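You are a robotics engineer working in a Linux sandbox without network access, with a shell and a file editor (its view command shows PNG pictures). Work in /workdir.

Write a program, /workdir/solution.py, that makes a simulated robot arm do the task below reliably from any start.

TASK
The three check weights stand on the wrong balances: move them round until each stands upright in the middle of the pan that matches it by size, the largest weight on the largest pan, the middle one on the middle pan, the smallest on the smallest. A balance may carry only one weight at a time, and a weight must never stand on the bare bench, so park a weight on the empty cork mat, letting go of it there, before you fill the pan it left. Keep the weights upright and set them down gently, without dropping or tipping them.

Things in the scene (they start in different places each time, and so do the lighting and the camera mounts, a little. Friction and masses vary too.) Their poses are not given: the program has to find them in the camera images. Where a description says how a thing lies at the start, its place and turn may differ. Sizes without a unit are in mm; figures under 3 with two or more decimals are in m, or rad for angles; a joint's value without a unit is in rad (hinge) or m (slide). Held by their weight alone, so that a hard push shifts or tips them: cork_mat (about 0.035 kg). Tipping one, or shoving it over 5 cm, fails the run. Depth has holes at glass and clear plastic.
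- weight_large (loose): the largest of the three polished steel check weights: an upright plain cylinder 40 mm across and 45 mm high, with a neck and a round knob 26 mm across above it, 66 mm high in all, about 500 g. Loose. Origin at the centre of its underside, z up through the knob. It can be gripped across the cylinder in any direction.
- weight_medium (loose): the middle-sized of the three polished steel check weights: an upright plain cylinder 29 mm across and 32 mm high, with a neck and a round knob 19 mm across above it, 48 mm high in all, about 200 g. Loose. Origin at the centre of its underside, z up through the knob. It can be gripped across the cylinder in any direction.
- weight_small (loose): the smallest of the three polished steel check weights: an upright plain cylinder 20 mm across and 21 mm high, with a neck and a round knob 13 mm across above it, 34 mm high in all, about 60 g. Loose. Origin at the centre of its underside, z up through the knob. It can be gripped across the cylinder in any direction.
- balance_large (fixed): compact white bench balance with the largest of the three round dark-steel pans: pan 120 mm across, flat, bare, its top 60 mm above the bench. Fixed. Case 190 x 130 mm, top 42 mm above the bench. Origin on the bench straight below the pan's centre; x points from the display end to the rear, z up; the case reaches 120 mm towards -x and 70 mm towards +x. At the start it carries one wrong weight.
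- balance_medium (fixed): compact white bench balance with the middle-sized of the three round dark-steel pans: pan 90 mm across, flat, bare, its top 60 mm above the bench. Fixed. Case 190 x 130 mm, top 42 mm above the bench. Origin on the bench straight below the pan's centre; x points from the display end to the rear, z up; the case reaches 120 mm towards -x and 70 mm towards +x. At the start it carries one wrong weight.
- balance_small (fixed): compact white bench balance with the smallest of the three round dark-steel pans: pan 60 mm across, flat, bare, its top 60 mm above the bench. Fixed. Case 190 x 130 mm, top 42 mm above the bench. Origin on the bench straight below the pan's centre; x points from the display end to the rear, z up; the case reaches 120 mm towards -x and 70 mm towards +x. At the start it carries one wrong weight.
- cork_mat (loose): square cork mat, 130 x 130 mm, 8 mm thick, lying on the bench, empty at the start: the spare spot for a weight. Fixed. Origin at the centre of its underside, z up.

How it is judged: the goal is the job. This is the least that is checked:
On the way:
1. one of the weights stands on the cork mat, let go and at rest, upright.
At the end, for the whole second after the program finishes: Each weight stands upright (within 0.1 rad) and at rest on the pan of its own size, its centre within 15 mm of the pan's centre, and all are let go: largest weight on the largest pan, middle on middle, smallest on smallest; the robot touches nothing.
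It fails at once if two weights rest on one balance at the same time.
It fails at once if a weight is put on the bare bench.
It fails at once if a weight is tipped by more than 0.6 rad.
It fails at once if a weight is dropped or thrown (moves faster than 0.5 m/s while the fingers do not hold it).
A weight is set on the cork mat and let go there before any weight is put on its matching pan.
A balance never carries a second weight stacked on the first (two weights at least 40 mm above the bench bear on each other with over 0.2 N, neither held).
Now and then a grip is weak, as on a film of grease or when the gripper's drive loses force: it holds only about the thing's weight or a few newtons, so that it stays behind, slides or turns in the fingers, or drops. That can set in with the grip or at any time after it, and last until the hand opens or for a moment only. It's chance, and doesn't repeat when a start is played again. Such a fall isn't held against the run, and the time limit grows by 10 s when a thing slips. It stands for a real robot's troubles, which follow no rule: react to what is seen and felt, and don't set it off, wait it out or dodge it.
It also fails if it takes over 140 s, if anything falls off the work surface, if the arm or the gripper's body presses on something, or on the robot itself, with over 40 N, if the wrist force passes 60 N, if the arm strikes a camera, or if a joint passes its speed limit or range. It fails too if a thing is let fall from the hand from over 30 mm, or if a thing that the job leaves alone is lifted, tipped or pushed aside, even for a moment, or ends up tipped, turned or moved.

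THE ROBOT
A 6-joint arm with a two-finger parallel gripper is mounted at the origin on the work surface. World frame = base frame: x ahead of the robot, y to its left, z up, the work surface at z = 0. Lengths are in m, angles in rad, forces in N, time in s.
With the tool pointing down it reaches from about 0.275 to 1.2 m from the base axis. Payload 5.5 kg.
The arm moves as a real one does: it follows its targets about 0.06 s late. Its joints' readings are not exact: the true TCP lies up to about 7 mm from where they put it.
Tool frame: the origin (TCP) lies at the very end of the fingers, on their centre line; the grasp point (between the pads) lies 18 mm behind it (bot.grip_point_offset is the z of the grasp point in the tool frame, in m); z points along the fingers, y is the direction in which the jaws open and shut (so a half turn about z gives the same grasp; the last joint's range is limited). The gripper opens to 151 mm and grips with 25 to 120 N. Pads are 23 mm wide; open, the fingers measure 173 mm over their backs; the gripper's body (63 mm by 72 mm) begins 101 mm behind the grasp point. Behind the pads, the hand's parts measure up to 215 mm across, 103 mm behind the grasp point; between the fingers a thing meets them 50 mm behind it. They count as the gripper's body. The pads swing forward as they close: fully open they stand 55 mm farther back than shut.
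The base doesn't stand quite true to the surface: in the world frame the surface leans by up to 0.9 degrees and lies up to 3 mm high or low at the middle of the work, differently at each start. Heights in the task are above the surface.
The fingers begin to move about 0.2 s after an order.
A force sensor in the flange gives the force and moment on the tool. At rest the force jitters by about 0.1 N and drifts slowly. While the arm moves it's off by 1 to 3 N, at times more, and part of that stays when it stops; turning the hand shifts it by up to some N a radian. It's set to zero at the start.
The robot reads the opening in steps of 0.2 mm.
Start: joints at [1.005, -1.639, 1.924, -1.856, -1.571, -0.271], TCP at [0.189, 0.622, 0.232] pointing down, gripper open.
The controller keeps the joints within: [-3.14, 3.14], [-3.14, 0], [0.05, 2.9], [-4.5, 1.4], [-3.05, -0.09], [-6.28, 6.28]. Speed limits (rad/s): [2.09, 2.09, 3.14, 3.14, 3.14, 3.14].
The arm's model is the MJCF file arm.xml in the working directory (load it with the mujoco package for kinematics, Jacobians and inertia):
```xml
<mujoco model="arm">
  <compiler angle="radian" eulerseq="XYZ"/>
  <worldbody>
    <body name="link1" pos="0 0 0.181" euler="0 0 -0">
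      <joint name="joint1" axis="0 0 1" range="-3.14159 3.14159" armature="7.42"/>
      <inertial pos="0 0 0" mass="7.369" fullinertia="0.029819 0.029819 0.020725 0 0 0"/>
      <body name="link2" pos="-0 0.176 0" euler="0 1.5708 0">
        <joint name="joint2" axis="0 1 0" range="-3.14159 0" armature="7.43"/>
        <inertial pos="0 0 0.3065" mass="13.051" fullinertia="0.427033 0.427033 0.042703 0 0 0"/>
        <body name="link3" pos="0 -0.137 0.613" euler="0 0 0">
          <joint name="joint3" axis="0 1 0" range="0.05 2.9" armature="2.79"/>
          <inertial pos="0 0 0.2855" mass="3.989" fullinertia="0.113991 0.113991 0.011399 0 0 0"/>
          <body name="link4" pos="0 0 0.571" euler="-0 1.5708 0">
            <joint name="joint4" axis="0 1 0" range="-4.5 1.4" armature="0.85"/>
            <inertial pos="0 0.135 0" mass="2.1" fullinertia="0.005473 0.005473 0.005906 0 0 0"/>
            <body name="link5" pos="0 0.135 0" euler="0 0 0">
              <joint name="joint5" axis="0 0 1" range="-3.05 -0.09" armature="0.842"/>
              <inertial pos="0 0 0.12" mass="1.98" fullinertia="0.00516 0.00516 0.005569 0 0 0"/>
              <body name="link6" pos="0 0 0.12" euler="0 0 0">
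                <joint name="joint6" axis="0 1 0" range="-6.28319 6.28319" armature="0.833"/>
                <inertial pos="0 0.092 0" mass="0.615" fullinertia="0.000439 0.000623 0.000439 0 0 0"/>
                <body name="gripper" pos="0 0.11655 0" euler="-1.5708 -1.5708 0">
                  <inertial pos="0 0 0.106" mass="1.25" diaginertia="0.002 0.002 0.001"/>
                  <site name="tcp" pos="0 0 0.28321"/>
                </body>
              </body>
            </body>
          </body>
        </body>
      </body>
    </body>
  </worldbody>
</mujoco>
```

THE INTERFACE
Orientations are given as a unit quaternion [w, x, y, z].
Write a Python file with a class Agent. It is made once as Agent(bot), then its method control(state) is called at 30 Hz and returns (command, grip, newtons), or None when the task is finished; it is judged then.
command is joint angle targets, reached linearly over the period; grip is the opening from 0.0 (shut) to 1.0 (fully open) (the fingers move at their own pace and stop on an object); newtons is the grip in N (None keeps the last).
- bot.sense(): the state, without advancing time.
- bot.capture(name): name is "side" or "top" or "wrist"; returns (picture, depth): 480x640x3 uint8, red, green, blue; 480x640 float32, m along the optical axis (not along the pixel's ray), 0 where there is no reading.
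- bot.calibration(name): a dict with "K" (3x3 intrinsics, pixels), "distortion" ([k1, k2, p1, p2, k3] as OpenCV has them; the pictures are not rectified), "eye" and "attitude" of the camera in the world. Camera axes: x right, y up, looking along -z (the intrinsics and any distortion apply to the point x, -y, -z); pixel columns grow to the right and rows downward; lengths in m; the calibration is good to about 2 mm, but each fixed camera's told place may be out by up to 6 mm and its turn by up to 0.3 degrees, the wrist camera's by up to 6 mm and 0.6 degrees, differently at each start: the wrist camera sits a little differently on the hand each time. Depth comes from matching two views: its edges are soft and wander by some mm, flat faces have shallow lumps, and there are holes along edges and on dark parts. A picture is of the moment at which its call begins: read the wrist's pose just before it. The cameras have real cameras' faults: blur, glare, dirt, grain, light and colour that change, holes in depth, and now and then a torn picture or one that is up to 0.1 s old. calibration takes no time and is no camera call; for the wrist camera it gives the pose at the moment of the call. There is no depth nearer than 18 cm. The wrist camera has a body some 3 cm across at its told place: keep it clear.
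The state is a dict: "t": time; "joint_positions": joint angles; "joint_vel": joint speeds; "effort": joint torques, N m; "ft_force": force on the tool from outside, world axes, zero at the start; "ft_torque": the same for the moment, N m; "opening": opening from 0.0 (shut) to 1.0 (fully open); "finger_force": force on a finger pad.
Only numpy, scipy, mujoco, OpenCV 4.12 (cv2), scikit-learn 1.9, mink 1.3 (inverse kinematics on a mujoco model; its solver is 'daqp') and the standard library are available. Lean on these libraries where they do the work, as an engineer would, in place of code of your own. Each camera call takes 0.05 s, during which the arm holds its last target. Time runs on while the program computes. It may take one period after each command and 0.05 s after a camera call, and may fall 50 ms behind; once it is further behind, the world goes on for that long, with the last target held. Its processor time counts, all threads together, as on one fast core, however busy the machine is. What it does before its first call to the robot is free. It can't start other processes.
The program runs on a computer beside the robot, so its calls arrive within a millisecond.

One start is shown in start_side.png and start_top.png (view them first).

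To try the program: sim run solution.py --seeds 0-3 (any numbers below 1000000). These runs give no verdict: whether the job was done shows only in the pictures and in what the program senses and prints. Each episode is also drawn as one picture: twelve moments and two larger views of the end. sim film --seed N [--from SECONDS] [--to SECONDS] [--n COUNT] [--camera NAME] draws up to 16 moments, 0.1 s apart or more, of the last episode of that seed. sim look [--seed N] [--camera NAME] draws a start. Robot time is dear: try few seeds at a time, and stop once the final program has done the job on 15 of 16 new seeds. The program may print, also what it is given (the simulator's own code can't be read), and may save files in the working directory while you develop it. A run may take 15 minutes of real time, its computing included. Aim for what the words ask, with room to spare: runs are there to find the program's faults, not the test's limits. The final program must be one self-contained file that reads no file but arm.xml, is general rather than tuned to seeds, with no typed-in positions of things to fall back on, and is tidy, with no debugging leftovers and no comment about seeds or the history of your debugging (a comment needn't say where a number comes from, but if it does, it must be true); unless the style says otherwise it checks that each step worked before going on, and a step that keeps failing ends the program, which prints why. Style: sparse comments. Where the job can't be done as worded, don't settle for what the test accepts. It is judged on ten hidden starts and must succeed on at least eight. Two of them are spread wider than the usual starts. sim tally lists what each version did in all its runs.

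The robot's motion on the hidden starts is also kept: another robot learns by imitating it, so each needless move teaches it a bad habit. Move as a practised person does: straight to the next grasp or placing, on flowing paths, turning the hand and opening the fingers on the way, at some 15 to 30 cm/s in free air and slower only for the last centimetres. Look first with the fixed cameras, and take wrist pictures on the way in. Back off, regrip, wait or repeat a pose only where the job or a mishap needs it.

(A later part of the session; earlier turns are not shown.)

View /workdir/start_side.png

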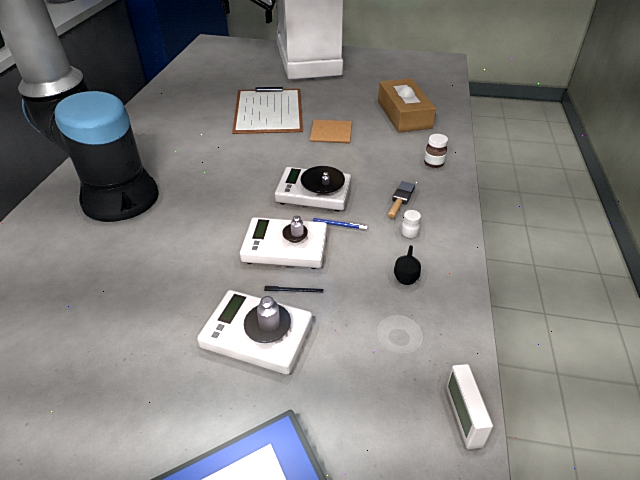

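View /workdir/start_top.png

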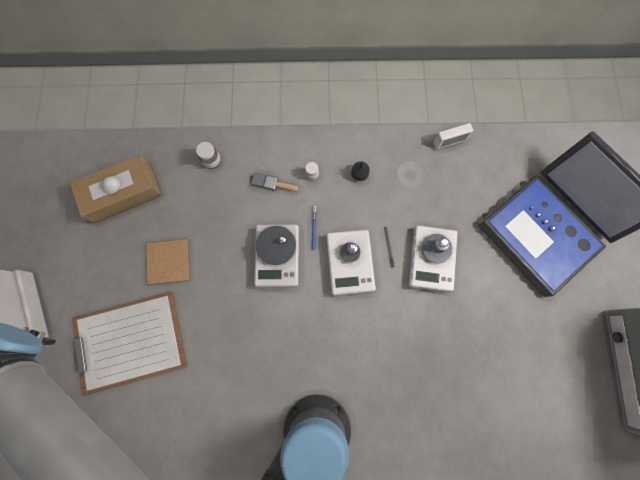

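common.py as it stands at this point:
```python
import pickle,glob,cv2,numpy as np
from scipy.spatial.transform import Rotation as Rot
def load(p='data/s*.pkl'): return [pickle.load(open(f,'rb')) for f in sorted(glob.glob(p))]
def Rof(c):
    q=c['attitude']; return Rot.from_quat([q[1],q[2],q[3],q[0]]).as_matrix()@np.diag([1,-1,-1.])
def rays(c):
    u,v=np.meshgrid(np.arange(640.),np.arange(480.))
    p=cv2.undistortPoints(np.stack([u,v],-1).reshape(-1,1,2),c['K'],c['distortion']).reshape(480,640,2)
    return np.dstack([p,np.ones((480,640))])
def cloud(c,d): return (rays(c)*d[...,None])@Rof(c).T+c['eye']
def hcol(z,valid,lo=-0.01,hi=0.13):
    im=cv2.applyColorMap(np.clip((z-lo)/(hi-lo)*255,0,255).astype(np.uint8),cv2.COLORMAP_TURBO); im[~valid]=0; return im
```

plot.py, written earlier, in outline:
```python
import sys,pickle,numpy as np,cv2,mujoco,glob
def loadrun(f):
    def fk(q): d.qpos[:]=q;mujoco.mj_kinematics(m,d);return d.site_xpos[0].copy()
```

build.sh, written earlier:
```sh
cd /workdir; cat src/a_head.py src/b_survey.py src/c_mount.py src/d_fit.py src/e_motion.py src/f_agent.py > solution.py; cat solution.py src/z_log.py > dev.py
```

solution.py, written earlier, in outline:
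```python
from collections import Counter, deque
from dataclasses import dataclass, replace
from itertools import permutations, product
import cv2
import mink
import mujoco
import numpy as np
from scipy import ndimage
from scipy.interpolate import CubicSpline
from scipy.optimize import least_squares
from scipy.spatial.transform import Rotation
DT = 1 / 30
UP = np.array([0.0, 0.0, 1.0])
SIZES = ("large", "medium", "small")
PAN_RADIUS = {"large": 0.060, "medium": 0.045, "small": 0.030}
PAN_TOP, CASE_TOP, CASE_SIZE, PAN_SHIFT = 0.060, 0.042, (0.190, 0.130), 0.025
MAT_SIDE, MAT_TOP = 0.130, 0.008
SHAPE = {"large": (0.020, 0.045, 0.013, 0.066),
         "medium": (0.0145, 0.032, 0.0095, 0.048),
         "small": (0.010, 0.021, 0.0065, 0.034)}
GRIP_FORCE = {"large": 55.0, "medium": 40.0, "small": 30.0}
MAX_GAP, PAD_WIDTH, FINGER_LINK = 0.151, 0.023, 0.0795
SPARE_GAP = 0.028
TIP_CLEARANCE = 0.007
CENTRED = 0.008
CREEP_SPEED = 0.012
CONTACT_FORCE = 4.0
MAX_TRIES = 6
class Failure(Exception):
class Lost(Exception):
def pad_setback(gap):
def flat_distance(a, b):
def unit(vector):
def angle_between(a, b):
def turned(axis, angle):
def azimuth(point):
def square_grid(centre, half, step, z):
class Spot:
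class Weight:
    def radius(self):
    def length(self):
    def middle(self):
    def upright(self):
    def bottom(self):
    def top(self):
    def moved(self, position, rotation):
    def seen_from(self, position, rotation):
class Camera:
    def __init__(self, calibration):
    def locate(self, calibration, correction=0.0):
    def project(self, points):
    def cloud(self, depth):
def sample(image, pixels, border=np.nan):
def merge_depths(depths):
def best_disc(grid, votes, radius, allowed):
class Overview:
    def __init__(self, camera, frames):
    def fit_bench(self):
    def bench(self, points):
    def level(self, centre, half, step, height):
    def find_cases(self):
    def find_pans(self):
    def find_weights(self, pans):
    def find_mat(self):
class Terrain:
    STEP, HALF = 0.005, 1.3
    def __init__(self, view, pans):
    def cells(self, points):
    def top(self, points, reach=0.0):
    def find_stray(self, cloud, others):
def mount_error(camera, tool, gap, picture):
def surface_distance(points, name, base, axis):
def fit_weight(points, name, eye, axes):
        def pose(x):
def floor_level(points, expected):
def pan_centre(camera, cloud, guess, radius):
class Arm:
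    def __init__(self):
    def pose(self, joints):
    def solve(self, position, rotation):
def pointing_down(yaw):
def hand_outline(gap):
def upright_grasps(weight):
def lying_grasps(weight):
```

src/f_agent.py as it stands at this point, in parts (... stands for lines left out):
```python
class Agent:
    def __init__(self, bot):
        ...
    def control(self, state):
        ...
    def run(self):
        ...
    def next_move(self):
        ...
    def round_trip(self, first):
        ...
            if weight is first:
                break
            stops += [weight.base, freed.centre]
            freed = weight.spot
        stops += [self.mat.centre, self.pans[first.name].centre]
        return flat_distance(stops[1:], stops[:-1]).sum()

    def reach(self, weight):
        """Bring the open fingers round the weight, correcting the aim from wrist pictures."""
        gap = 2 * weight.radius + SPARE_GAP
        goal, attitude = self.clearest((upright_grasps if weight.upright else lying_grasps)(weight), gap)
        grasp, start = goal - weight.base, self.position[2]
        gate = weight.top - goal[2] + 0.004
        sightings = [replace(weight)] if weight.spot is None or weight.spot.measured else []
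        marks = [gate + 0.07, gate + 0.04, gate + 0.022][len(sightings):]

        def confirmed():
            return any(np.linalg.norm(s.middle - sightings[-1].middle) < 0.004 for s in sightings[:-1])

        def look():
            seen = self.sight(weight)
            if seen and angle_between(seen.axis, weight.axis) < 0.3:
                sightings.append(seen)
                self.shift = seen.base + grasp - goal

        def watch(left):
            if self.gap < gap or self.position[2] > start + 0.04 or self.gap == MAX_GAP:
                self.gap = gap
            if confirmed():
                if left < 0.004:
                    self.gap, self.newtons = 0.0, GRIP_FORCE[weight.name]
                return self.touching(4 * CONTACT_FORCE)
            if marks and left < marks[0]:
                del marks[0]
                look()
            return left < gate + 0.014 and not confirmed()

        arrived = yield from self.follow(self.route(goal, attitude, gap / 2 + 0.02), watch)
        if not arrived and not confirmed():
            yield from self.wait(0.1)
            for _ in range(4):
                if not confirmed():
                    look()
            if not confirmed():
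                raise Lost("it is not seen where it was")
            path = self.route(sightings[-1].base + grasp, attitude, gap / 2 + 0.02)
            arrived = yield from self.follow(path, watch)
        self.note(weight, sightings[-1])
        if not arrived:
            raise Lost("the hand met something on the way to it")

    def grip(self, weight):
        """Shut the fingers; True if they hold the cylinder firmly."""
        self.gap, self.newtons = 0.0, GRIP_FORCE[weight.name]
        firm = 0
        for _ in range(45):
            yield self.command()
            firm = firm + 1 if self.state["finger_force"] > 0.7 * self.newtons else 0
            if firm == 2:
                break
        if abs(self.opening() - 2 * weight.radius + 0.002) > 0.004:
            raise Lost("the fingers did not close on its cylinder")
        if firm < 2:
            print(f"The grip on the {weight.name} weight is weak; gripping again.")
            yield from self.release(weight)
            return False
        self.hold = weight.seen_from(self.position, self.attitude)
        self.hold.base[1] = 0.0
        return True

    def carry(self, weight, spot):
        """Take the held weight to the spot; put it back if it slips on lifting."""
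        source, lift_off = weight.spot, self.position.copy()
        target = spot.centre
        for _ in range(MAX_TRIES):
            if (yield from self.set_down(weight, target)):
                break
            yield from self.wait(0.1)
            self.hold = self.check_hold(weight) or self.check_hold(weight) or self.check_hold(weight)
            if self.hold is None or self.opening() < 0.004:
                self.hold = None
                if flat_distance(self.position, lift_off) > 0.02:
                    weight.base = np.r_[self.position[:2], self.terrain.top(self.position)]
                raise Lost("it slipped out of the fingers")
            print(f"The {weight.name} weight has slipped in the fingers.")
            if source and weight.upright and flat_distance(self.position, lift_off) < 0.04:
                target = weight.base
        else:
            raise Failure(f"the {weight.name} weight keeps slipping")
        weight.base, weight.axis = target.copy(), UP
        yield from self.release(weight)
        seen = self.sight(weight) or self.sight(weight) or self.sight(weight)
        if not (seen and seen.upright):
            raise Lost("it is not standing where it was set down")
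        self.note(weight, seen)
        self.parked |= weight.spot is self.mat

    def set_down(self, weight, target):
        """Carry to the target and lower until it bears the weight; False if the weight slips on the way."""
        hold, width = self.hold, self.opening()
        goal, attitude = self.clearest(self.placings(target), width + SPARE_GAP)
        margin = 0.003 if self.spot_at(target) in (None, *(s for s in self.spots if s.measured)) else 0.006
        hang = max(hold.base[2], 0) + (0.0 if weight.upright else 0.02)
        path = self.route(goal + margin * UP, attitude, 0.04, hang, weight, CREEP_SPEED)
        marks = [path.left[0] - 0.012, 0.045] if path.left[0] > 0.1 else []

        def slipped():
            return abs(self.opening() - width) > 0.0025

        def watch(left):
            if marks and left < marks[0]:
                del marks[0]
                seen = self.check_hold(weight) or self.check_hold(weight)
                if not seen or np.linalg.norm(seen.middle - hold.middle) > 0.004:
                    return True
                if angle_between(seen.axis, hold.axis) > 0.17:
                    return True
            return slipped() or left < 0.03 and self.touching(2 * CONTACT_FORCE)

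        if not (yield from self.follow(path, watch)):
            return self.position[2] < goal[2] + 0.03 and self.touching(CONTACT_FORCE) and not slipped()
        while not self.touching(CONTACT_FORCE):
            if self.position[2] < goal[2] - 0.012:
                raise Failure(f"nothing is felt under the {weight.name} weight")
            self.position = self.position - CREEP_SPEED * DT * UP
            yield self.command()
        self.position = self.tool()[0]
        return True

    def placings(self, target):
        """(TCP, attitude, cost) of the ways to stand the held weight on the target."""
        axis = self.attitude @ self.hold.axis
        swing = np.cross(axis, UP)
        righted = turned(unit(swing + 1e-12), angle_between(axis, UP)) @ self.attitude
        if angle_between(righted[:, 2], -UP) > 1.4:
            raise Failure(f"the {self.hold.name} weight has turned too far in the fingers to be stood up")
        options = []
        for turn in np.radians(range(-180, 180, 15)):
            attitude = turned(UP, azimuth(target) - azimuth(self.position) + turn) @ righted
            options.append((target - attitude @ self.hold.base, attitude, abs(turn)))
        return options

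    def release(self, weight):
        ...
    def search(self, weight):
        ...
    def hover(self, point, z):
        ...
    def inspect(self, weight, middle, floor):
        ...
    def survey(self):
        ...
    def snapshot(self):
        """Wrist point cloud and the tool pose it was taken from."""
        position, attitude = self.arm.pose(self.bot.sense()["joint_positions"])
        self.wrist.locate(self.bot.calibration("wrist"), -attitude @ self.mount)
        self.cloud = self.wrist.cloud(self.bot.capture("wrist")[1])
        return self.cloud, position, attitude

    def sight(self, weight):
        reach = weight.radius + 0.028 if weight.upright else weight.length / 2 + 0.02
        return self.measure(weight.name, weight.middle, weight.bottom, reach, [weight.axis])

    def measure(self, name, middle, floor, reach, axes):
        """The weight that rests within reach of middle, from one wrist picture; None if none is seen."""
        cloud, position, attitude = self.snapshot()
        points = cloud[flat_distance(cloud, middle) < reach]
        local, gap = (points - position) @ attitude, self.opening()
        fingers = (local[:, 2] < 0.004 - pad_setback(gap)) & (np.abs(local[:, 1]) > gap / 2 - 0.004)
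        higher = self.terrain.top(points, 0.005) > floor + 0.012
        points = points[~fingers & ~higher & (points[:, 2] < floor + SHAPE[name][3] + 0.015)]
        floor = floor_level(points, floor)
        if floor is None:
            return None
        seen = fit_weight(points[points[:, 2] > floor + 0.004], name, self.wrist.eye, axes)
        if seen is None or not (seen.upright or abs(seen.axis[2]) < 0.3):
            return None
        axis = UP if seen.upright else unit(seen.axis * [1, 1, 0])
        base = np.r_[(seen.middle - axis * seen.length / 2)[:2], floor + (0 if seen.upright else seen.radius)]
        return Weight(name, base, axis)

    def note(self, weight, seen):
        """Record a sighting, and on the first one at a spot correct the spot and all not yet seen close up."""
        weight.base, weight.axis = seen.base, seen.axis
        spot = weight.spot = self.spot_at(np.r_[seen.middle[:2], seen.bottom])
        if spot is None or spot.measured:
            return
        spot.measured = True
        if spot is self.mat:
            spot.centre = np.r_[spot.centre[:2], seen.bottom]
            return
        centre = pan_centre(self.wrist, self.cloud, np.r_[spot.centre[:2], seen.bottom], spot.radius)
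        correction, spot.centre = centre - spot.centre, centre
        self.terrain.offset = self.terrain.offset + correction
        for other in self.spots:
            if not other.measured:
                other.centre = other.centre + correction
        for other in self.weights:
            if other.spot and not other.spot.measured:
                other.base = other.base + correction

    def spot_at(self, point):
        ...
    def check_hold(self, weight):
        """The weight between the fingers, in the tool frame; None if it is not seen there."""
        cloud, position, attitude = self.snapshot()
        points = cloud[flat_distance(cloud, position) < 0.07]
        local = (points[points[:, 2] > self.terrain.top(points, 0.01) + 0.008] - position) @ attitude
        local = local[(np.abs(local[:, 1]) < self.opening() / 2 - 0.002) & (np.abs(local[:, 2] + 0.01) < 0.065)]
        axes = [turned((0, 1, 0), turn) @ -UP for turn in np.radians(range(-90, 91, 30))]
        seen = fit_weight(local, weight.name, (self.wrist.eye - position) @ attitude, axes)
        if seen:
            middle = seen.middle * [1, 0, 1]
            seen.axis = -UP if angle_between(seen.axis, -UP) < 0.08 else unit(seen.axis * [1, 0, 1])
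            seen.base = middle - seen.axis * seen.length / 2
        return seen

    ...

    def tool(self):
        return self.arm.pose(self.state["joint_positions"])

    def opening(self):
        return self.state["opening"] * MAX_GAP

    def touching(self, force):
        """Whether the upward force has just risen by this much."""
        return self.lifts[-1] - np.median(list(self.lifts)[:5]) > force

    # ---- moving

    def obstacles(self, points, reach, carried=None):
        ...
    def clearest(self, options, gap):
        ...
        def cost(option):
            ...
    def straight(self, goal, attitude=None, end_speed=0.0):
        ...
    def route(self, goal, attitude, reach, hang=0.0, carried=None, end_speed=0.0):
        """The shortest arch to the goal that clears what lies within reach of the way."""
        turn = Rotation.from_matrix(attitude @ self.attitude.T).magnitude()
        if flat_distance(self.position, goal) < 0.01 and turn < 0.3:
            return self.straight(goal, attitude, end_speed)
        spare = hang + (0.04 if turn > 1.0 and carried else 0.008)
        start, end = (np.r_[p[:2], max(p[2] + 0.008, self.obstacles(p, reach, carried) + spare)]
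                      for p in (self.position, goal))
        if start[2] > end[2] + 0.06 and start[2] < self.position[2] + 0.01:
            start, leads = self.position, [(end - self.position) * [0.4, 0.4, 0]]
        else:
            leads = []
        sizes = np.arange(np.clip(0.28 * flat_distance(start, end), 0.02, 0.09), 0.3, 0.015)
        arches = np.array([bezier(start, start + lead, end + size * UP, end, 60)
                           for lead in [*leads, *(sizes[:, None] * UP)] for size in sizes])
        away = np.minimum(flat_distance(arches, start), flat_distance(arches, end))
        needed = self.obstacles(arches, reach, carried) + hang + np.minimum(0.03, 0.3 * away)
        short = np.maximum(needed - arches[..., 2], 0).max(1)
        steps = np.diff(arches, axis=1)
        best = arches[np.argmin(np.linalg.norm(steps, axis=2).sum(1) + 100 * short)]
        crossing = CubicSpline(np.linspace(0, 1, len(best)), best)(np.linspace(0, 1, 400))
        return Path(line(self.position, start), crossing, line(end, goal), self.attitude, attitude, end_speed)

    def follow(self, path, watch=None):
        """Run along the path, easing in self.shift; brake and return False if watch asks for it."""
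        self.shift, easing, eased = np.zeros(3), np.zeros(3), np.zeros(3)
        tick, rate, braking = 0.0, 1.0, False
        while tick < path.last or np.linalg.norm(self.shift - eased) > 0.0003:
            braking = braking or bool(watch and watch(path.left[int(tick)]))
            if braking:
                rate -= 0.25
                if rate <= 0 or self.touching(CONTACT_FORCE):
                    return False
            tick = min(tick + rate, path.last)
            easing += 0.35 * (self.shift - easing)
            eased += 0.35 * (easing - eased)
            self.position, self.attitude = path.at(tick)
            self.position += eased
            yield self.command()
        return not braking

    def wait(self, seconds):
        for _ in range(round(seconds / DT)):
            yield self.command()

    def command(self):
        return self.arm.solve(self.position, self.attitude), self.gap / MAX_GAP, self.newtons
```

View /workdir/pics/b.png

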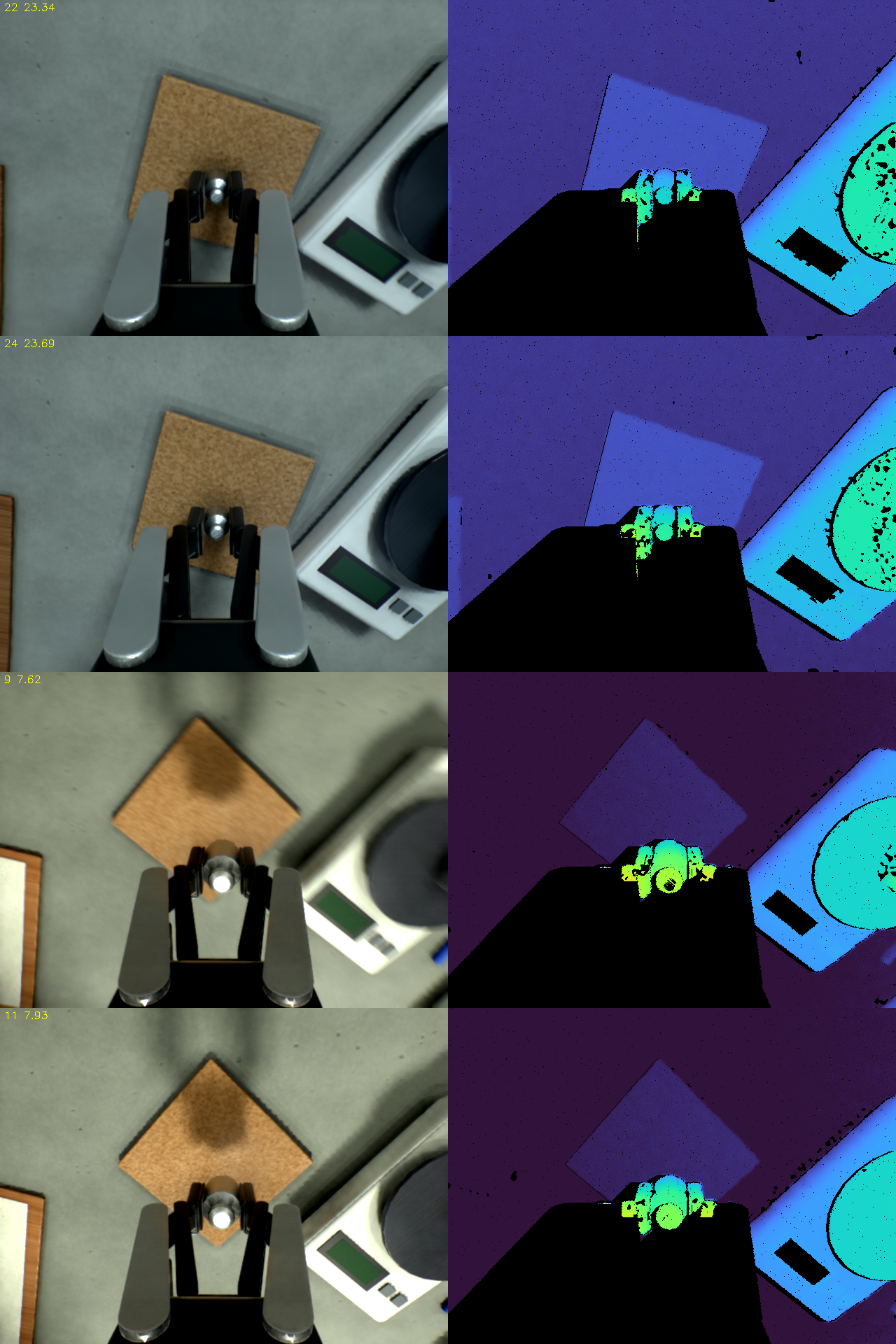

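```bash
cd /workdir; python - <<'E'
s=open('src/f_agent.py').read()
def rep(a,b):
    global s
    assert s.count(a)==1,(s.count(a),a); s=s.replace(a,b)
a=s.index("    def reach(");b=s.index("    def placings(")
s=s[:a]+'''    def reach(self, weight):
        """Bring the open fingers round the weight, correcting the aim from wrist pictures."""
        gap = 2 * weight.radius + SPARE_GAP
        goal, attitude = self.clearest((upright_grasps if weight.upright else lying_grasps)(weight), gap)
        grasp, start = goal - weight.base, self.position
        level_with_top = weight.top - goal[2]
        next_look = level_with_top + 0.075
        sightings = [replace(weight)] if weight.spot is None or weight.spot.measured else []

        def confirmed():
            return any(np.linalg.norm(s.middle - sightings[-1].middle) < 0.004 for s in sightings[:-1])

        def look():
            seen = self.sight(weight)
            if seen and angle_between(seen.axis, weight.axis) < 0.3:
                sightings.append(seen)
                self.shift = seen.base + grasp - goal

        def watch(left):
            nonlocal next_look
            if self.gap < gap or flat_distance(self.position, start) > 0.02:
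                self.gap = gap
            if confirmed():
                if left < 0.004:
                    self.gap, self.newtons = 0.0, GRIP_FORCE[weight.name]
                return left > 0.002 and self.touching(3 * CONTACT_FORCE)
            if left < next_look and self.in_view(weight):
                next_look = left - 0.016
                look()
            return left < level_with_top + 0.012 and not confirmed()

        arrived = yield from self.follow(self.route(goal, attitude, gap / 2 + 0.02), watch)
        if not arrived and not confirmed():
            yield from self.wait(0.1)
            for _ in range(4):
                if not confirmed():
                    look()
            if not confirmed():
                raise Lost("it is not seen where it was")
            path = self.route(sightings[-1].base + grasp, attitude, gap / 2 + 0.02)
            arrived = yield from self.follow(path, watch)
        self.note(weight, sightings[-1])
        if not arrived:
            raise Lost("the hand met something on the way to it")

    def grip(self, weight):
        """Shut the fingers; True if they hold the cylinder firmly."""
        self.gap, self.newtons = 0.0, GRIP_FORCE[weight.name]
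        firm = 0
        for _ in range(30):
            yield self.command()
            firm = firm + 1 if self.state["finger_force"] > 0.7 * self.newtons else 0
            if firm == 2:
                break
        if not self.holds_cylinder(weight):
            raise Lost("the fingers did not close on its cylinder")
        if firm < 2:
            print(f"The grip on the {weight.name} weight is weak; gripping again.")
            yield from self.release(weight)
            return False
        self.hold = weight.seen_from(self.position, self.attitude)
        self.hold.base[1] = 0.0
        return True

    def carry(self, weight, spot):
        """Take the held weight to the spot and let go; put it back if it slips on lifting."""
        lift_off, target = self.position, spot.centre
        for _ in range(MAX_TRIES):
            if (yield from self.set_down(weight, target)):
                break
            yield from self.wait(0.15)
            near_source = flat_distance(self.position, lift_off) < 0.03
            if self.opening() < 0.004:
                self.hold = None
                if not near_source:
                    weight.base = np.r_[self.position[:2], self.terrain.top(self.position)]
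                raise Lost("it slipped out of the fingers")
            print(f"The {weight.name} weight has slipped in the fingers.")
            self.hold = self.check_hold(weight) or self.check_hold(weight) or self.felt_hold(weight)
            if near_source and weight.spot and weight.upright:
                target = weight.base
        else:
            raise Failure(f"the {weight.name} weight keeps slipping")
        weight.base, weight.axis = target.copy(), UP
        yield from self.release(weight)
        seen = self.sight(weight) or self.sight(weight) or self.sight(weight)
        if not (seen and seen.upright):
            raise Lost("it is not standing where it was set down")
        self.note(weight, seen)

    def set_down(self, weight, target):
        """Carry to the target and lower until it bears the weight; False if the weight slips on the way."""
        hold, width = self.hold, self.opening()
        goal, attitude = self.clearest(self.placings(target), width + SPARE_GAP)
        spot = self.spot_at(target)
        margin = 0.0025 if spot and spot.measured else 0.005
        hang = max(goal[2] - target[2], hold.base[2], 0)
        path = self.route(goal + margin * UP, attitude, 0.04, hang, weight, CREEP_SPEED)
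        looks = [path.left[0] - 0.010, 0.035] if path.left[0] > 0.1 else []
        landed = False

        def slipped():
            return abs(self.opening() - width) > 0.0025

        def watch(left):
            nonlocal landed
            if looks and left < looks[0]:
                del looks[0]
                seen = self.check_hold(weight)
                if seen and (np.linalg.norm(seen.middle - hold.middle) > 0.004
                             or angle_between(seen.axis, hold.axis) > 0.17):
                    return True
            landed = left < 0.03 and self.touching(CONTACT_FORCE if left < 0.004 else 2 * CONTACT_FORCE)
            return slipped() or landed

        if not (yield from self.follow(path, watch)) and not landed:
            return False
        while not (landed or self.touching(CONTACT_FORCE)):
            if slipped():
                return False
            if self.position[2] < target[2] - 0.008:
                raise Failure(f"nothing is felt under the {weight.name} weight")
            self.position = self.position - CREEP_SPEED * DT * UP
            yield self.command()
        self.position = self.tool()[0]
        return True

'''+s[b:]
rep('''        cloud, position, attitude = self.snapshot()
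        points = cloud[flat_distance(cloud, position) < 0.07]
        local = (points[points[:, 2] > self.terrain.top(points, 0.01) + 0.008] - position) @ attitude
        local = local[(np.abs(local[:, 1]) < self.opening() / 2 - 0.002) & (np.abs(local[:, 2] + 0.01) < 0.065)]
''','''        cloud, position, attitude = self.snapshot()
        points = cloud[flat_distance(cloud, position) < 0.07]
        floor = self.terrain.top(points, 0.01) + MAT_TOP
        local = (points[points[:, 2] > floor + 0.008] - position) @ attitude
        local = local[(np.abs(local - [0, 0, -0.022]) < [0.045, self.opening() / 2 - 0.002, 0.048]).all(1)]
''')
rep('''    def touching(self''','''    def holds_cylinder(self, weight):
        return -0.0055 < self.opening() - 2 * weight.radius < 0.002

    def felt_hold(self, weight):
        """The hold judged from the opening alone: as before, or hanging by the knob."""
        if self.holds_cylinder(weight):
            return self.hold
        return Weight(weight.name, (weight.length - 0.005) * UP, -UP)

    def touching(self''')
rep('''    def sight(self''','''    def in_view(self, weight):
        """Whether the wrist camera sees the weight between the fingers or past them."""
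        position, attitude = self.tool()
        x, y, z = (weight.middle - position) @ attitude
        return abs(y) < 0.012 or x + 0.35 * z > PAD_WIDTH / 2 + weight.radius

    def sight(self''')
rep('''        if spot is None or spot.measured:
''','''        self.parked |= spot is self.mat and seen.upright
        if spot is None or spot.measured:
''')
rep('''        spare = hang + (0.04 if turn > 1.0 and carried else 0.008)
''','''        spare = hang + (0.016 if carried is None else 0.04 if turn > 1.0 else 0.008)
''')
open('src/f_agent.py','w').write(s)
E
sh build.sh
cat > replay.py <<'E'
from common import *
from plot import loadrun
import solution as S
class Bot:
    def __init__(s,L): s.F=L['frames'];s.i=0
    def sense(s): return s.F[s.i][1]
    def calibration(s,n): return next(f[2] for f in s.F[s.i:] if f[0]==n)
    def capture(s,n): s.i+=1; return s.F[s.i-1][3:]
def agent(f):
    L=loadrun(f);b=Bot(L);a=S.Agent(b);a.state=b.sense();a.survey();return a,b,L
if __name__=='__main__':
  for f in sorted(glob.glob('runs/*.pkl')):
    a,b,L=agent(f);out=[]
    for i,fr in enumerate(L['frames']):
        if fr[1]['finger_force']>10:
            a.state=fr[1];b.i=i;w=min(a.weights,key=lambda w:abs(2*w.radius-.002-a.opening()))
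            r=a.check_hold(w);out.append(r and round(r.base[2]*1000-7+1000*S.pad_setback(2*w.radius),1))
    print(f,[o and float(o) for o in out])
E
python replay.py
```

```text
runs/r1799218314.397.pkl [0.1, 0.1, 0.3, 0.3, 0.5, 0.5, 0.2, 0.2]
runs/r1799218314.402.pkl [-0.4, -0.4, -0.1, -0.1, -0.2, -0.2, np.float64(0.0), -0.1]
runs/r1799218420.591.pkl [0.3, 0.5, 0.2, 0.3, -0.3, -0.2, 0.3, 0.3, 0.2, 0.2, 0.2, 0.2, 0.2, 0.2, 0.2, 0.1, np.float64(0.0), np.float64(0.0), 0.2, 0.1, np.float64(-0.0), 0.2, 0.1, 0.2, 0.3, 0.1, 0.3, 0.1, 0.1, np.float64(0.0), 0.1]
runs/r1799218420.693.pkl [-1.2, -1.1, -0.8, -0.7, -1.1, -1.0, -1.4, -1.3]
runs/r1799218420.710.pkl [0.1, 0.1, 0.2, 0.3, 0.4, 0.1, 0.2, -0.1, np.float64(-0.0), 0.2, -0.2, 0.4, 0.3, 0.4, 0.3, 0.3, 0.3, 0.3, 0.3, 0.4, 0.4, 0.3, 0.3, 0.4, 0.3, 0.3, 0.5, 0.4, 7.5, 7.5]
runs/r1799218420.718.pkl [np.float64(0.0), 0.2, 0.1, 0.2, 0.1, np.float64(0.0), 0.2, 0.2]
runs/r1799218466.276.pkl [np.float64(0.0), -0.2, -0.3, -0.2, -0.3, -0.3, 0.1, 0.1]
runs/r1799218466.940.pkl [0.2, 0.3, 0.2, 0.4, 0.4, 0.1, 0.4, 0.3, 0.3, 0.4, -0.1, -0.1, -0.1]
```

```bash
cd /workdir; python - <<'E'
import pickle
L=pickle.load(open('runs/r1799218420.710.pkl','rb'))
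for s,c in L['states']:
    if 32.6<s['t']<33.9: print('%.2f gap %.1f ff %.1f fz %.1f'%(s['t'],s['opening']*151,s['finger_force'],s['ft_force'][2]),c[1])
E
sim run dev.py --seeds 7-8,12-15 2>&1 | grep -v " note "
```

```text
32.62 gap 61.7 ff 0.0 fz -0.0 0.0
32.66 gap 56.3 ff 0.0 fz 0.2 0.0
32.69 gap 51.0 ff 0.0 fz -0.2 0.0
32.73 gap 45.6 ff 0.0 fz -0.0 0.0
32.76 gap 40.3 ff 0.0 fz 0.2 0.0
32.79 gap 35.0 ff 0.0 fz -0.3 0.0
32.83 gap 29.6 ff 0.0 fz 0.3 0.0
32.86 gap 24.3 ff 0.0 fz 0.3 0.0
32.89 gap 19.1 ff 9.2 fz 7.0 0.0
32.92 gap 17.6 ff 29.8 fz 7.4 0.0
32.96 gap 17.6 ff 29.8 fz 6.5 0.0
32.99 gap 17.6 ff 29.6 fz 3.8 0.0
33.02 gap 17.4 ff 29.9 fz -1.3 0.0
33.06 gap 17.4 ff 29.9 fz -1.7 0.0
33.09 gap 17.4 ff 29.9 fz -1.7 0.0
33.12 gap 17.4 ff 29.9 fz -1.9 0.0
33.16 gap 17.4 ff 29.9 fz -1.5 0.0
33.29 gap 17.4 ff 29.9 fz -3.7 0.0
33.33 gap 17.4 ff 29.9 fz -2.9 0.0
33.36 gap 18.6 ff 16.2 fz -0.9 0.0
33.39 gap 19.3 ff 8.0 fz 0.1 0.0
33.42 gap 19.5 ff 4.9 fz 0.3 0.0
33.46 gap 19.5 ff 4.7 fz -0.3 0.5033112582781457
33.70 gap 16.4 ff 34.2 fz -0.5 0.5033112582781457
33.73 gap 16.4 ff 34.2 fz -0.9 0.5033112582781457
33.77 gap 16.4 ff 34.2 fz -1.0 0.5033112582781457
33.80 gap 16.4 ff 34.2 fz -1.1 0.5033112582781457
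33.83 gap 16.4 ff 34.2 fz -0.6 0.5033112582781457
33.87 gap 16.4 ff 34.2 fz -0.8 0.5033112582781457
seed 7: ran (30.39 s, 0.44 s of it while the program computed)
  peaks (forces smoothed over 0.04 s; joint_speed as a share of its limit): {'wrist_N': 13.93, 'joint_speed': 0.23}
  printed:
    Each weight stands in the middle of its own pan.
    log runs/r1799218621.962.pkl
seed 8: ran (31.37 s, 0.38 s of it while the program computed)
  peaks (forces smoothed over 0.04 s; joint_speed as a share of its limit): {'wrist_N': 11.18, 'joint_speed': 0.24}
  printed:
      t=13.04 hold (array([ 0.5,  0. , 10.9]), array([-0., -0., -1.])) [0.  0.  4.4] frame 14
    The large weight has slipped in the fingers.
      t=13.32 hold (array([ 0.4,  0. , 10.7]), array([-0., -0., -1.])) [0.  0.  4.4] frame 15
    Each weight stands in the middle of its own pan.
    log runs/r1799218622.013.pkl
seed 12: ran (29.0 s, 0.38 s of it while the program computed)
  peaks (forces smoothed over 0.04 s; joint_speed as a share of its limit): {'wrist_N': 17.26, 'joint_speed': 0.23}
  printed:
    Each weight stands in the middle of its own pan.
    log runs/r1799218622.037.pkl
seed 13: ran (32.1 s, 0.42 s of it while the program computed)
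  peaks (forces smoothed over 0.04 s; joint_speed as a share of its limit): {'wrist_N': 11.98, 'joint_speed': 0.27}
  printed:
    Each weight stands in the middle of its own pan.
    log runs/r1799218622.078.pkl
seed 14: ran (31.57 s, 0.38 s of it while the program computed)
  peaks (forces smoothed over 0.04 s; joint_speed as a share of its limit): {'wrist_N': 12.96, 'joint_speed': 0.26}
  printed:
    Each weight stands in the middle of its own pan.
    log runs/r1799218663.212.pkl
seed 15: ran (31.27 s, 0.42 s of it while the program computed)
  peaks (forces smoothed over 0.04 s; joint_speed as a share of its limit): {'wrist_N': 15.18, 'joint_speed': 0.23}
  printed:
    Each weight stands in the middle of its own pan.
    log runs/r1799218663.873.pkl
seed 7 drawn, picture: /workdir/pics/film_23_7.png
seed 8 drawn, picture: /workdir/pics/film_23_8.png
seed 12 drawn, picture: /workdir/pics/film_23_12.png
seed 13 drawn, picture: /workdir/pics/film_23_13.png
seed 14 drawn, picture: /workdir/pics/film_23_14.png
seed 15 drawn, picture: /workdir/pics/film_23_15.png
6 run
```

```bash
cd /workdir; cat > ff.py <<'E'
import pickle,glob,numpy as np,sys
for f in sorted(glob.glob('runs/*.pkl')):
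    L=pickle.load(open(f,'rb'));n=0;out=[]
    for s,c in L['states']:
        if c is None: break
        n=n+1 if c[1]==0 and (n or s['finger_force']>3) else 0
        if n>3 and s['finger_force']<.8*c[2]: out.append('%.2f:%.1f/%.1f'%(s['t'],s['finger_force'],s['opening']*151))
    if out: print(f,out[:30])
E
python ff.py; python plot.py runs/r1799218622.013.pkl 8 18
```

View /workdir/pics/a.png

```text
runs/r1799218420.710.pkl ['23.52:11.3/18.9', '23.56:10.9/18.9', '23.59:10.8/18.9', '23.62:10.8/18.9', '23.66:10.8/18.9', '33.36:16.2/18.6', '33.39:8.0/19.3', '33.42:4.9/19.5']
```

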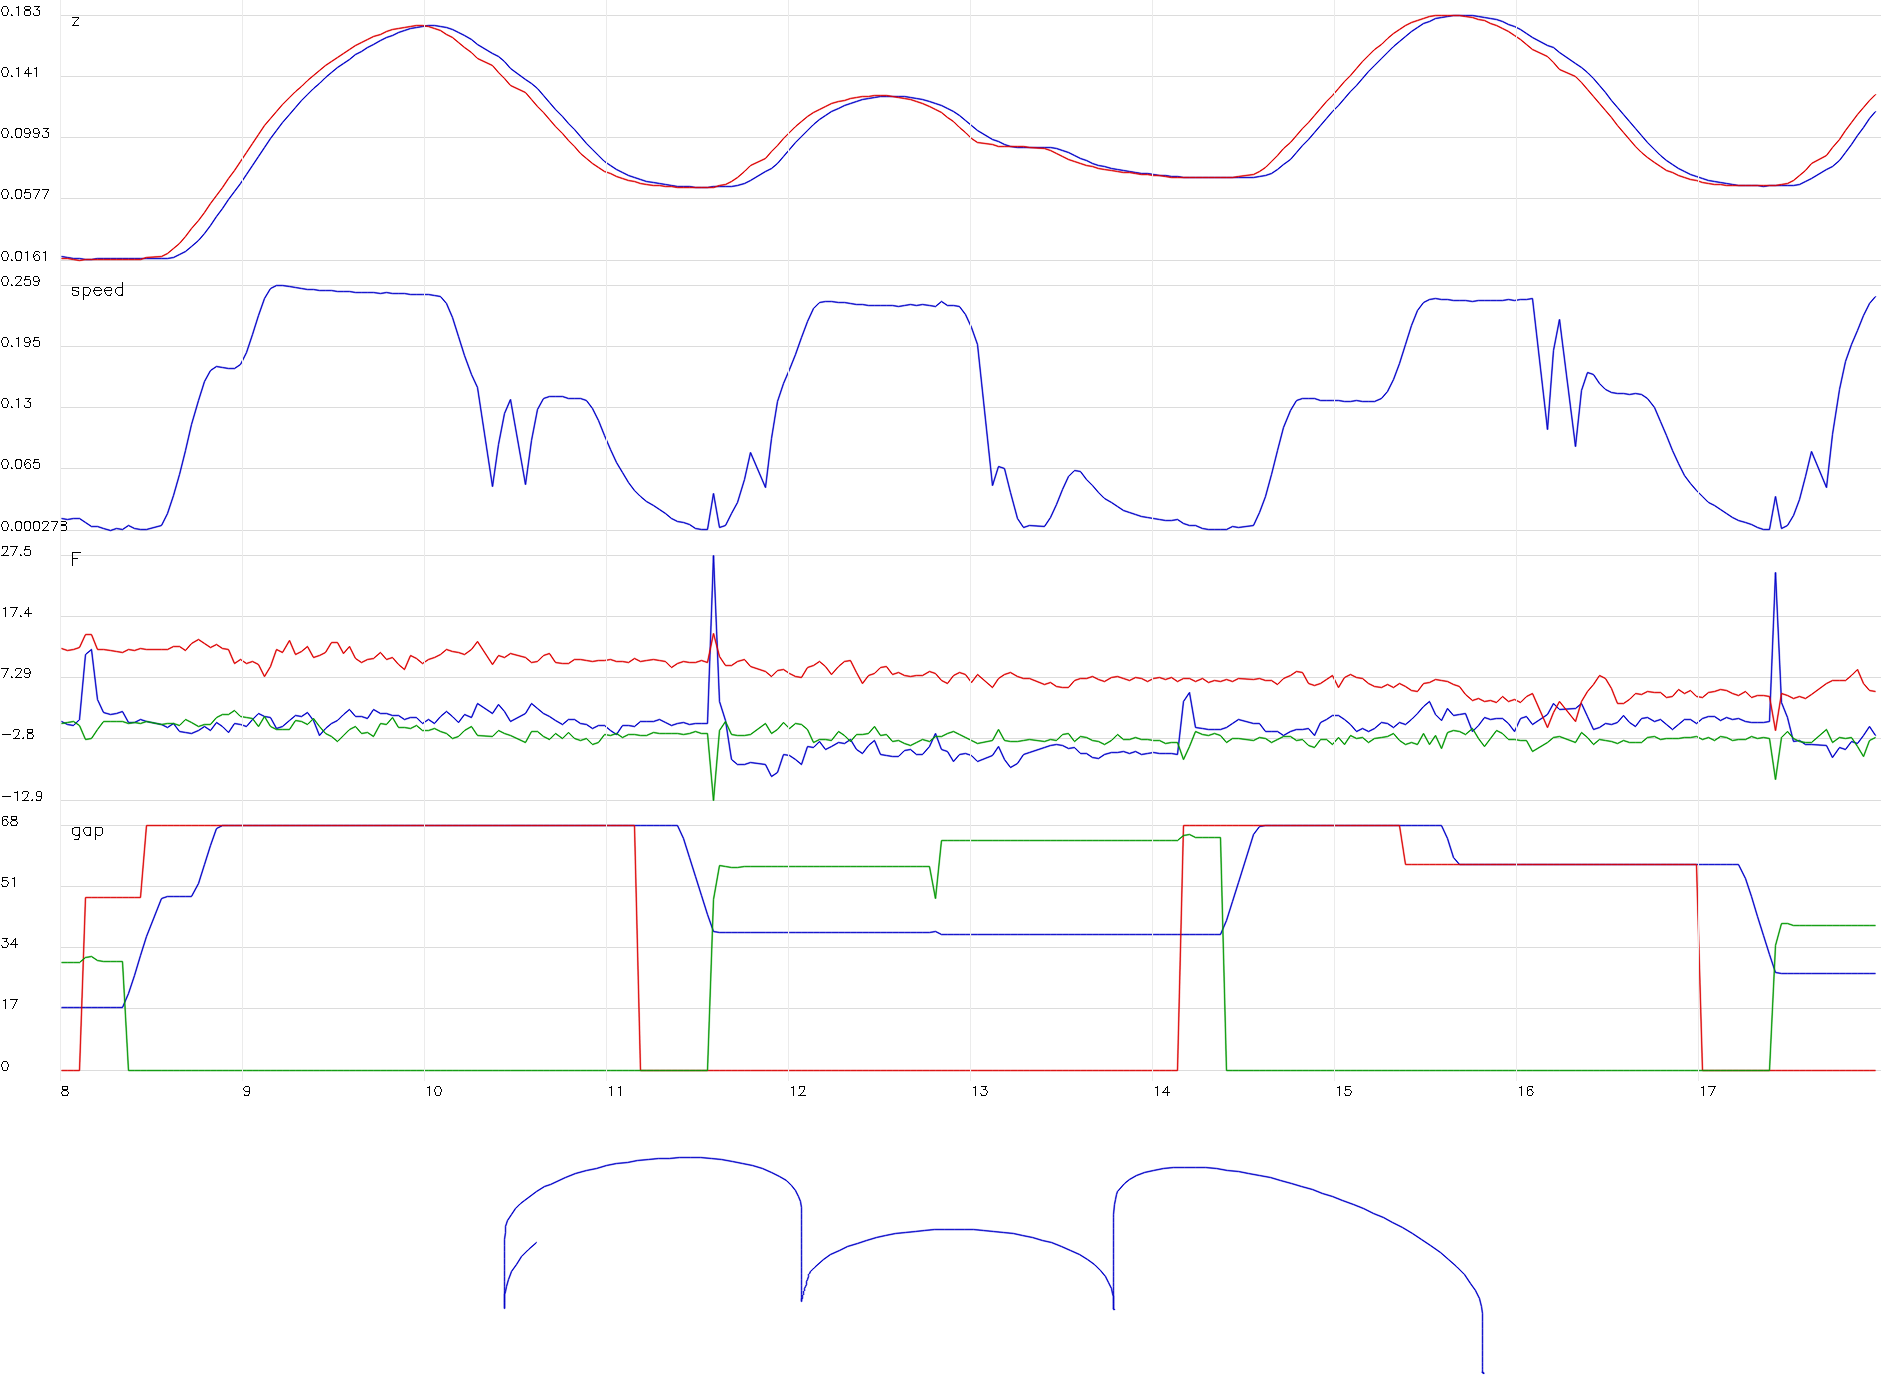

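```bash
cd /workdir; python - <<'E'
s=open('src/f_agent.py').read()
def rep(a,b):
    global s
    assert s.count(a)==1,(s.count(a),a); s=s.replace(a,b)
a=s.index("    def carry(");b=s.index("    def placings(")
s=s[:a]+'''    def carry(self, weight, spot):
        """Take the held weight to the spot and let go; put it back if the grip fails on lifting."""
        lift_off, target = self.position, spot.centre
        for _ in range(MAX_TRIES):
            if (yield from self.set_down(weight, target)):
                break
            yield from self.settle()
            near_source = flat_distance(self.position, lift_off) < 0.03
            if self.opening() < 0.004:
                self.hold = None
                if not near_source:
                    weight.base, weight.axis = np.r_[self.position[:2], self.terrain.top(self.position)], UP
                raise Lost("it slipped out of the fingers")
            print(f"The hold on the {weight.name} weight has changed.")
            self.hold = self.check_hold(weight) or self.check_hold(weight) or self.felt_hold(weight)
            if near_source and weight.spot and weight.upright:
                target = weight.base
        else:
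            raise Failure(f"the {weight.name} weight keeps slipping")
        weight.base, weight.axis = target.copy(), UP
        yield from self.release(weight)
        seen = self.sight(weight) or self.sight(weight) or self.sight(weight)
        if not (seen and seen.upright):
            raise Lost("it is not standing where it was set down")
        self.note(weight, seen)

    def set_down(self, weight, target):
        """Carry to the target and lower until it bears the weight; False if the move needs a new plan."""
        hold, width, start = self.hold, self.opening(), self.position
        goal, attitude = self.clearest(self.placings(target), width + SPARE_GAP)
        spot = self.spot_at(target)
        margin = 0.0025 if spot and spot.measured else 0.005
        hang = max(goal[2] - target[2], hold.base[2], 0)
        path = self.route(goal + margin * UP, attitude, 0.04, hang, weight, CREEP_SPEED)
        travelling = flat_distance(start, goal) > 0.04
        looks = [path.left[0] - 0.010, 0.04] if travelling else []
        landed = False

        def off_the_pads():
            return abs(self.opening() - width) > 0.004

        def watch(left):
            nonlocal landed
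            weak = self.state["finger_force"] < 0.85 * self.newtons
            lifting = travelling and flat_distance(self.position, start) < 0.01 and weight.spot is not None
            if off_the_pads() or weak and lifting:
                return True
            if weak and looks and looks[0] < left - 0.04:
                looks.insert(0, left - 0.03)
            if looks and left < looks[0]:
                del looks[0]
                seen = self.check_hold(weight) or hold
                slid = attitude @ (hold.middle - seen.middle)
                if angle_between(seen.axis, hold.axis) > 0.17 or lifting and np.linalg.norm(slid) > 0.004:
                    return True
                if np.linalg.norm(slid) > 0.002:
                    self.shift = slid
            landed = left < 0.003 and self.touching(CONTACT_FORCE)
            return landed or left < 0.04 and self.touching(2 * CONTACT_FORCE)

        if not (yield from self.follow(path, watch)):
            return landed
        while not self.touching(CONTACT_FORCE):
            if off_the_pads():
                return False
            if self.position[2] < target[2] - 0.008:
                raise Failure(f"nothing is felt under the {weight.name} weight")
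            self.position = self.position - CREEP_SPEED * DT * UP
            yield self.command()
        self.position = self.tool()[0]
        return True

'''+s[b:]
rep('''                rate -= 0.25
                if rate <= 0 or self.touching(CONTACT_FORCE):
                    return False
''','''                rate -= 0.2
                if self.touching(CONTACT_FORCE):
                    self.position = self.tool()[0]
                    return False
                if rate < 0.1:
                    return False
''')
rep('''    def command(self):''','''    def settle(self):
        """Hold still until the fingers have stopped."""
        for _ in range(15):
            before = self.opening()
            yield from self.wait(0.1)
            if abs(self.opening() - before) < 0.0005:
                return

    def command(self):''')
open('src/f_agent.py','w').write(s)
E
cat > src/z_inject.py <<'E'

_Logged=Agent
class Agent(_Logged):
    def __init__(s,bot):
        super().__init__(bot); r=np.random.default_rng()
        s._n=int(r.integers(1,5)); s._delay=float(r.uniform(.6,1.6)); s._count=0; s._t0=None; s._phase=0; s._had=False
    def control(s,st):
        if s._phase==1 and st['opening']>s._st['opening']+.004: s._phase=2
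        if s._phase==2 and st['opening']<s._st['opening']-.005: s._phase=3
        if s._phase in (1,2): st=dict(st,opening=s._st['opening'],finger_force=s._st['finger_force'])
        r=super().control(st)
        has=s.hold is not None
        if has and not s._had:
            s._count+=1
            if s._count==s._n: s._t0=st['t']
        s._had=has
        if s._phase==0 and s._t0 and has and st['t']>s._t0+s._delay:
            s._phase=1; s._st=st; s._k=0; print('  INJECT t=%.2f'%st['t'],s.hold.name,s.position.round(3))
        if s._phase in (1,2) and r is not None:
            s._k+=1
            if s._k<=4: r=(r[0],s._st['opening']+.1,r[2])
        return r
E
echo 'cat dev.py src/z_inject.py > inject.py' >> build.sh; sh build.sh; sim run inject.py --seeds 20-23
```

```text
seed 20: stopped at 20.07 s: the force at the wrist passed 60 N (20.07 s, 0.38 s of it while the program computed)
  peaks (forces smoothed over 0.04 s; joint_speed as a share of its limit): {'wrist_N': 60.89, 'joint_speed': 0.23}
  printed:
      t=3.64 note small large pan up [541.5 350.8  57.9] off [10.2  7.1  0. ]
      t=9.18 note small cork mat up [ 490.2 -339.    12. ] off [-0.1  0.3  0. ]
      t=11.96 note large medium pan up [ 536.1 -142.4   62.2] off [-2.2 -6.1  0. ]
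      t=15.62 note large large pan up [531.6 344.3  58.2] off [0.3 0.6 0.3]
      t=18.48 note medium small pan up [568.4 108.9  60. ] off [-0.9 -5.7  0. ]
      INJECT t=19.62 medium [ 0.551 -0.036  0.128]
    log runs/r1799218774.204.pkl
seed 21: stopped at 38.90 s: the force at the wrist passed 60 N (38.9 s, 0.47 s of it while the program computed)
  peaks (forces smoothed over 0.04 s; joint_speed as a share of its limit): {'wrist_N': 85.12, 'joint_speed': 0.3}
  printed:
      t=4.08 note large medium pan up [609.8 343.1  59.9] off [ 5.8 -3.9  0. ]
      t=8.42 note large cork mat up [ 539.2 -264.1   12.4] off [0.2 0.9 0. ]
      t=11.03 note medium small pan up [ 562.7 -117.7   62.8] off [-1.3 -7.7  0. ]
      t=14.67 note medium medium pan up [604.  347.1  60. ] off [0.  0.1 0.1]
      t=17.12 note small large pan up [583.5 156.3  61.1] off [-15.5  35.3   0. ]
      t=18.30 hold (array([ 0.4,  0. , 10. ]), array([-0., -0., -1.])) [-0.   0.   6.4] frame 19
      t=18.82 hold (array([ 0.1,  0. , 10. ]), array([-0., -0., -1.])) [-0.   0.   6.4] frame 20
      t=20.00 note small small pan up [ 563.9 -110.    63. ] off [-0.1  0.   0.3]
      t=22.43 note large cork mat up [ 539.2 -265.8   12.7] off [ 0.2 -0.8  0.3]
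      INJECT t=23.65 large [ 0.56  -0.129  0.143]
    Looking for the large weight: it slipped out of the fingers
      t=24.85 measure None large frame 24
      t=25.03 measure None large frame 25
      t=28.28 measure None large frame 27
      t=28.47 measure None large frame 28
      t=37.68 note large None [ 0.97  0.26 -0.  ] [490.4 -16.2  22.3] off None
      t=38.88 note large None [0.96 0.27 0.  ] [490.3 -16.7  22.3] off None
    Looking for the large weight: the hand met something on the way to it
seed 22: ran (35.88 s, 0.41 s of it while the program computed)
  peaks (forces smoothed over 0.04 s; joint_speed as a share of its limit): {'wrist_N': 35.96, 'joint_speed': 0.24}
  printed:
      t=4.38 note medium small pan up [499.9 119.4  60.6] off [-8.1  1.4  0. ]
      INJECT t=6.12 medium [0.544 0.409 0.066]
    The hold on the medium weight has changed.
      t=6.81 hold (array([-3.2,  0. , 20.1]), array([-0., -0., -1.])) [0.  0.  5.7] frame 10
      t=8.03 note medium cork mat up [546.9 432.    7.2] off [-0.1 -0.   0. ]
      t=11.81 note small large pan up [ 512.6 -112.    61.5] off [-33.4  -3.    0. ]
    The hold on the small weight has changed.
      t=14.31 note small large pan up [ 512.8 -112.2   60.9] off [-33.2  -3.2  -0.6]
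      t=14.81 note small large pan up [ 512.6 -112.3   61. ] off [-33.4  -3.3  -0.5]
      t=17.51 note small small pan up [508.1 117.6  60. ] off [ 0.1 -0.4 -0.6]
      t=21.29 note large medium pan up [ 531.9 -366.4   63.2] off [-4.1  6.6  0. ]
      t=24.06 note large large pan up [ 545.7 -108.7   61. ] off [-0.3  0.3 -0.5]
      t=28.12 note medium cork mat up [546.5 431.7   7.5] off [-0.5 -0.3  0.3]
      t=33.49 note medium medium pan up [ 536.2 -372.9   62.7] off [ 0.2  0.1 -0.5]
    Each weight stands in the middle of its own pan.
    log runs/r1799218774.370.pkl
seed 23: ran (42.36 s, 0.44 s of it while the program computed)
  peaks (forces smoothed over 0.04 s; joint_speed as a share of its limit): {'wrist_N': 14.47, 'joint_speed': 0.31}
  printed:
      t=3.73 note large medium pan up [514.6 353.3  60.9] off [ 6.6 -0.7  0. ]
      INJECT t=5.24 large [0.515 0.118 0.114]
    Looking for the large weight: it slipped out of the fingers
      t=6.44 measure None large frame 9
      t=6.67 measure None large frame 10
      t=16.31 note large None up [390.1 -82.9   3. ] off None
      t=17.48 note large None up [389.8 -83.    3. ] off None
      t=20.07 note large cork mat up [516.6 -41.9  11.6] off [0.6 0.1 0. ]
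      t=23.16 note medium small pan up [ 566.4 -353.4   67.2] off [0.4 6.6 0. ]
      t=28.16 note medium medium pan up [508.9 354.6  61. ] off [0.9 0.6 0.1]
      t=30.81 note small large pan up [589.4 127.2  63.1] off [17.4 12.2  0. ]
      t=34.54 note small small pan up [ 566.1 -360.4   67.3] off [ 0.1 -0.4  0.1]
      t=37.51 note large cork mat up [515.6 -42.7  11.5] off [-0.4 -0.7 -0.1]
      t=39.91 note large large pan up [572.3 115.4  63.1] off [0.3 0.4 0. ]
    Each weight stands in the middle of its own pan.
    log runs/r1799218774.358.pkl
seed 20 drawn, picture: /workdir/pics/film_27_20.png
seed 21 drawn, picture: /workdir/pics/film_27_21.png
seed 22 drawn, picture: /workdir/pics/film_27_22.png
seed 23 drawn, picture: /workdir/pics/film_27_23.png
4 run
```

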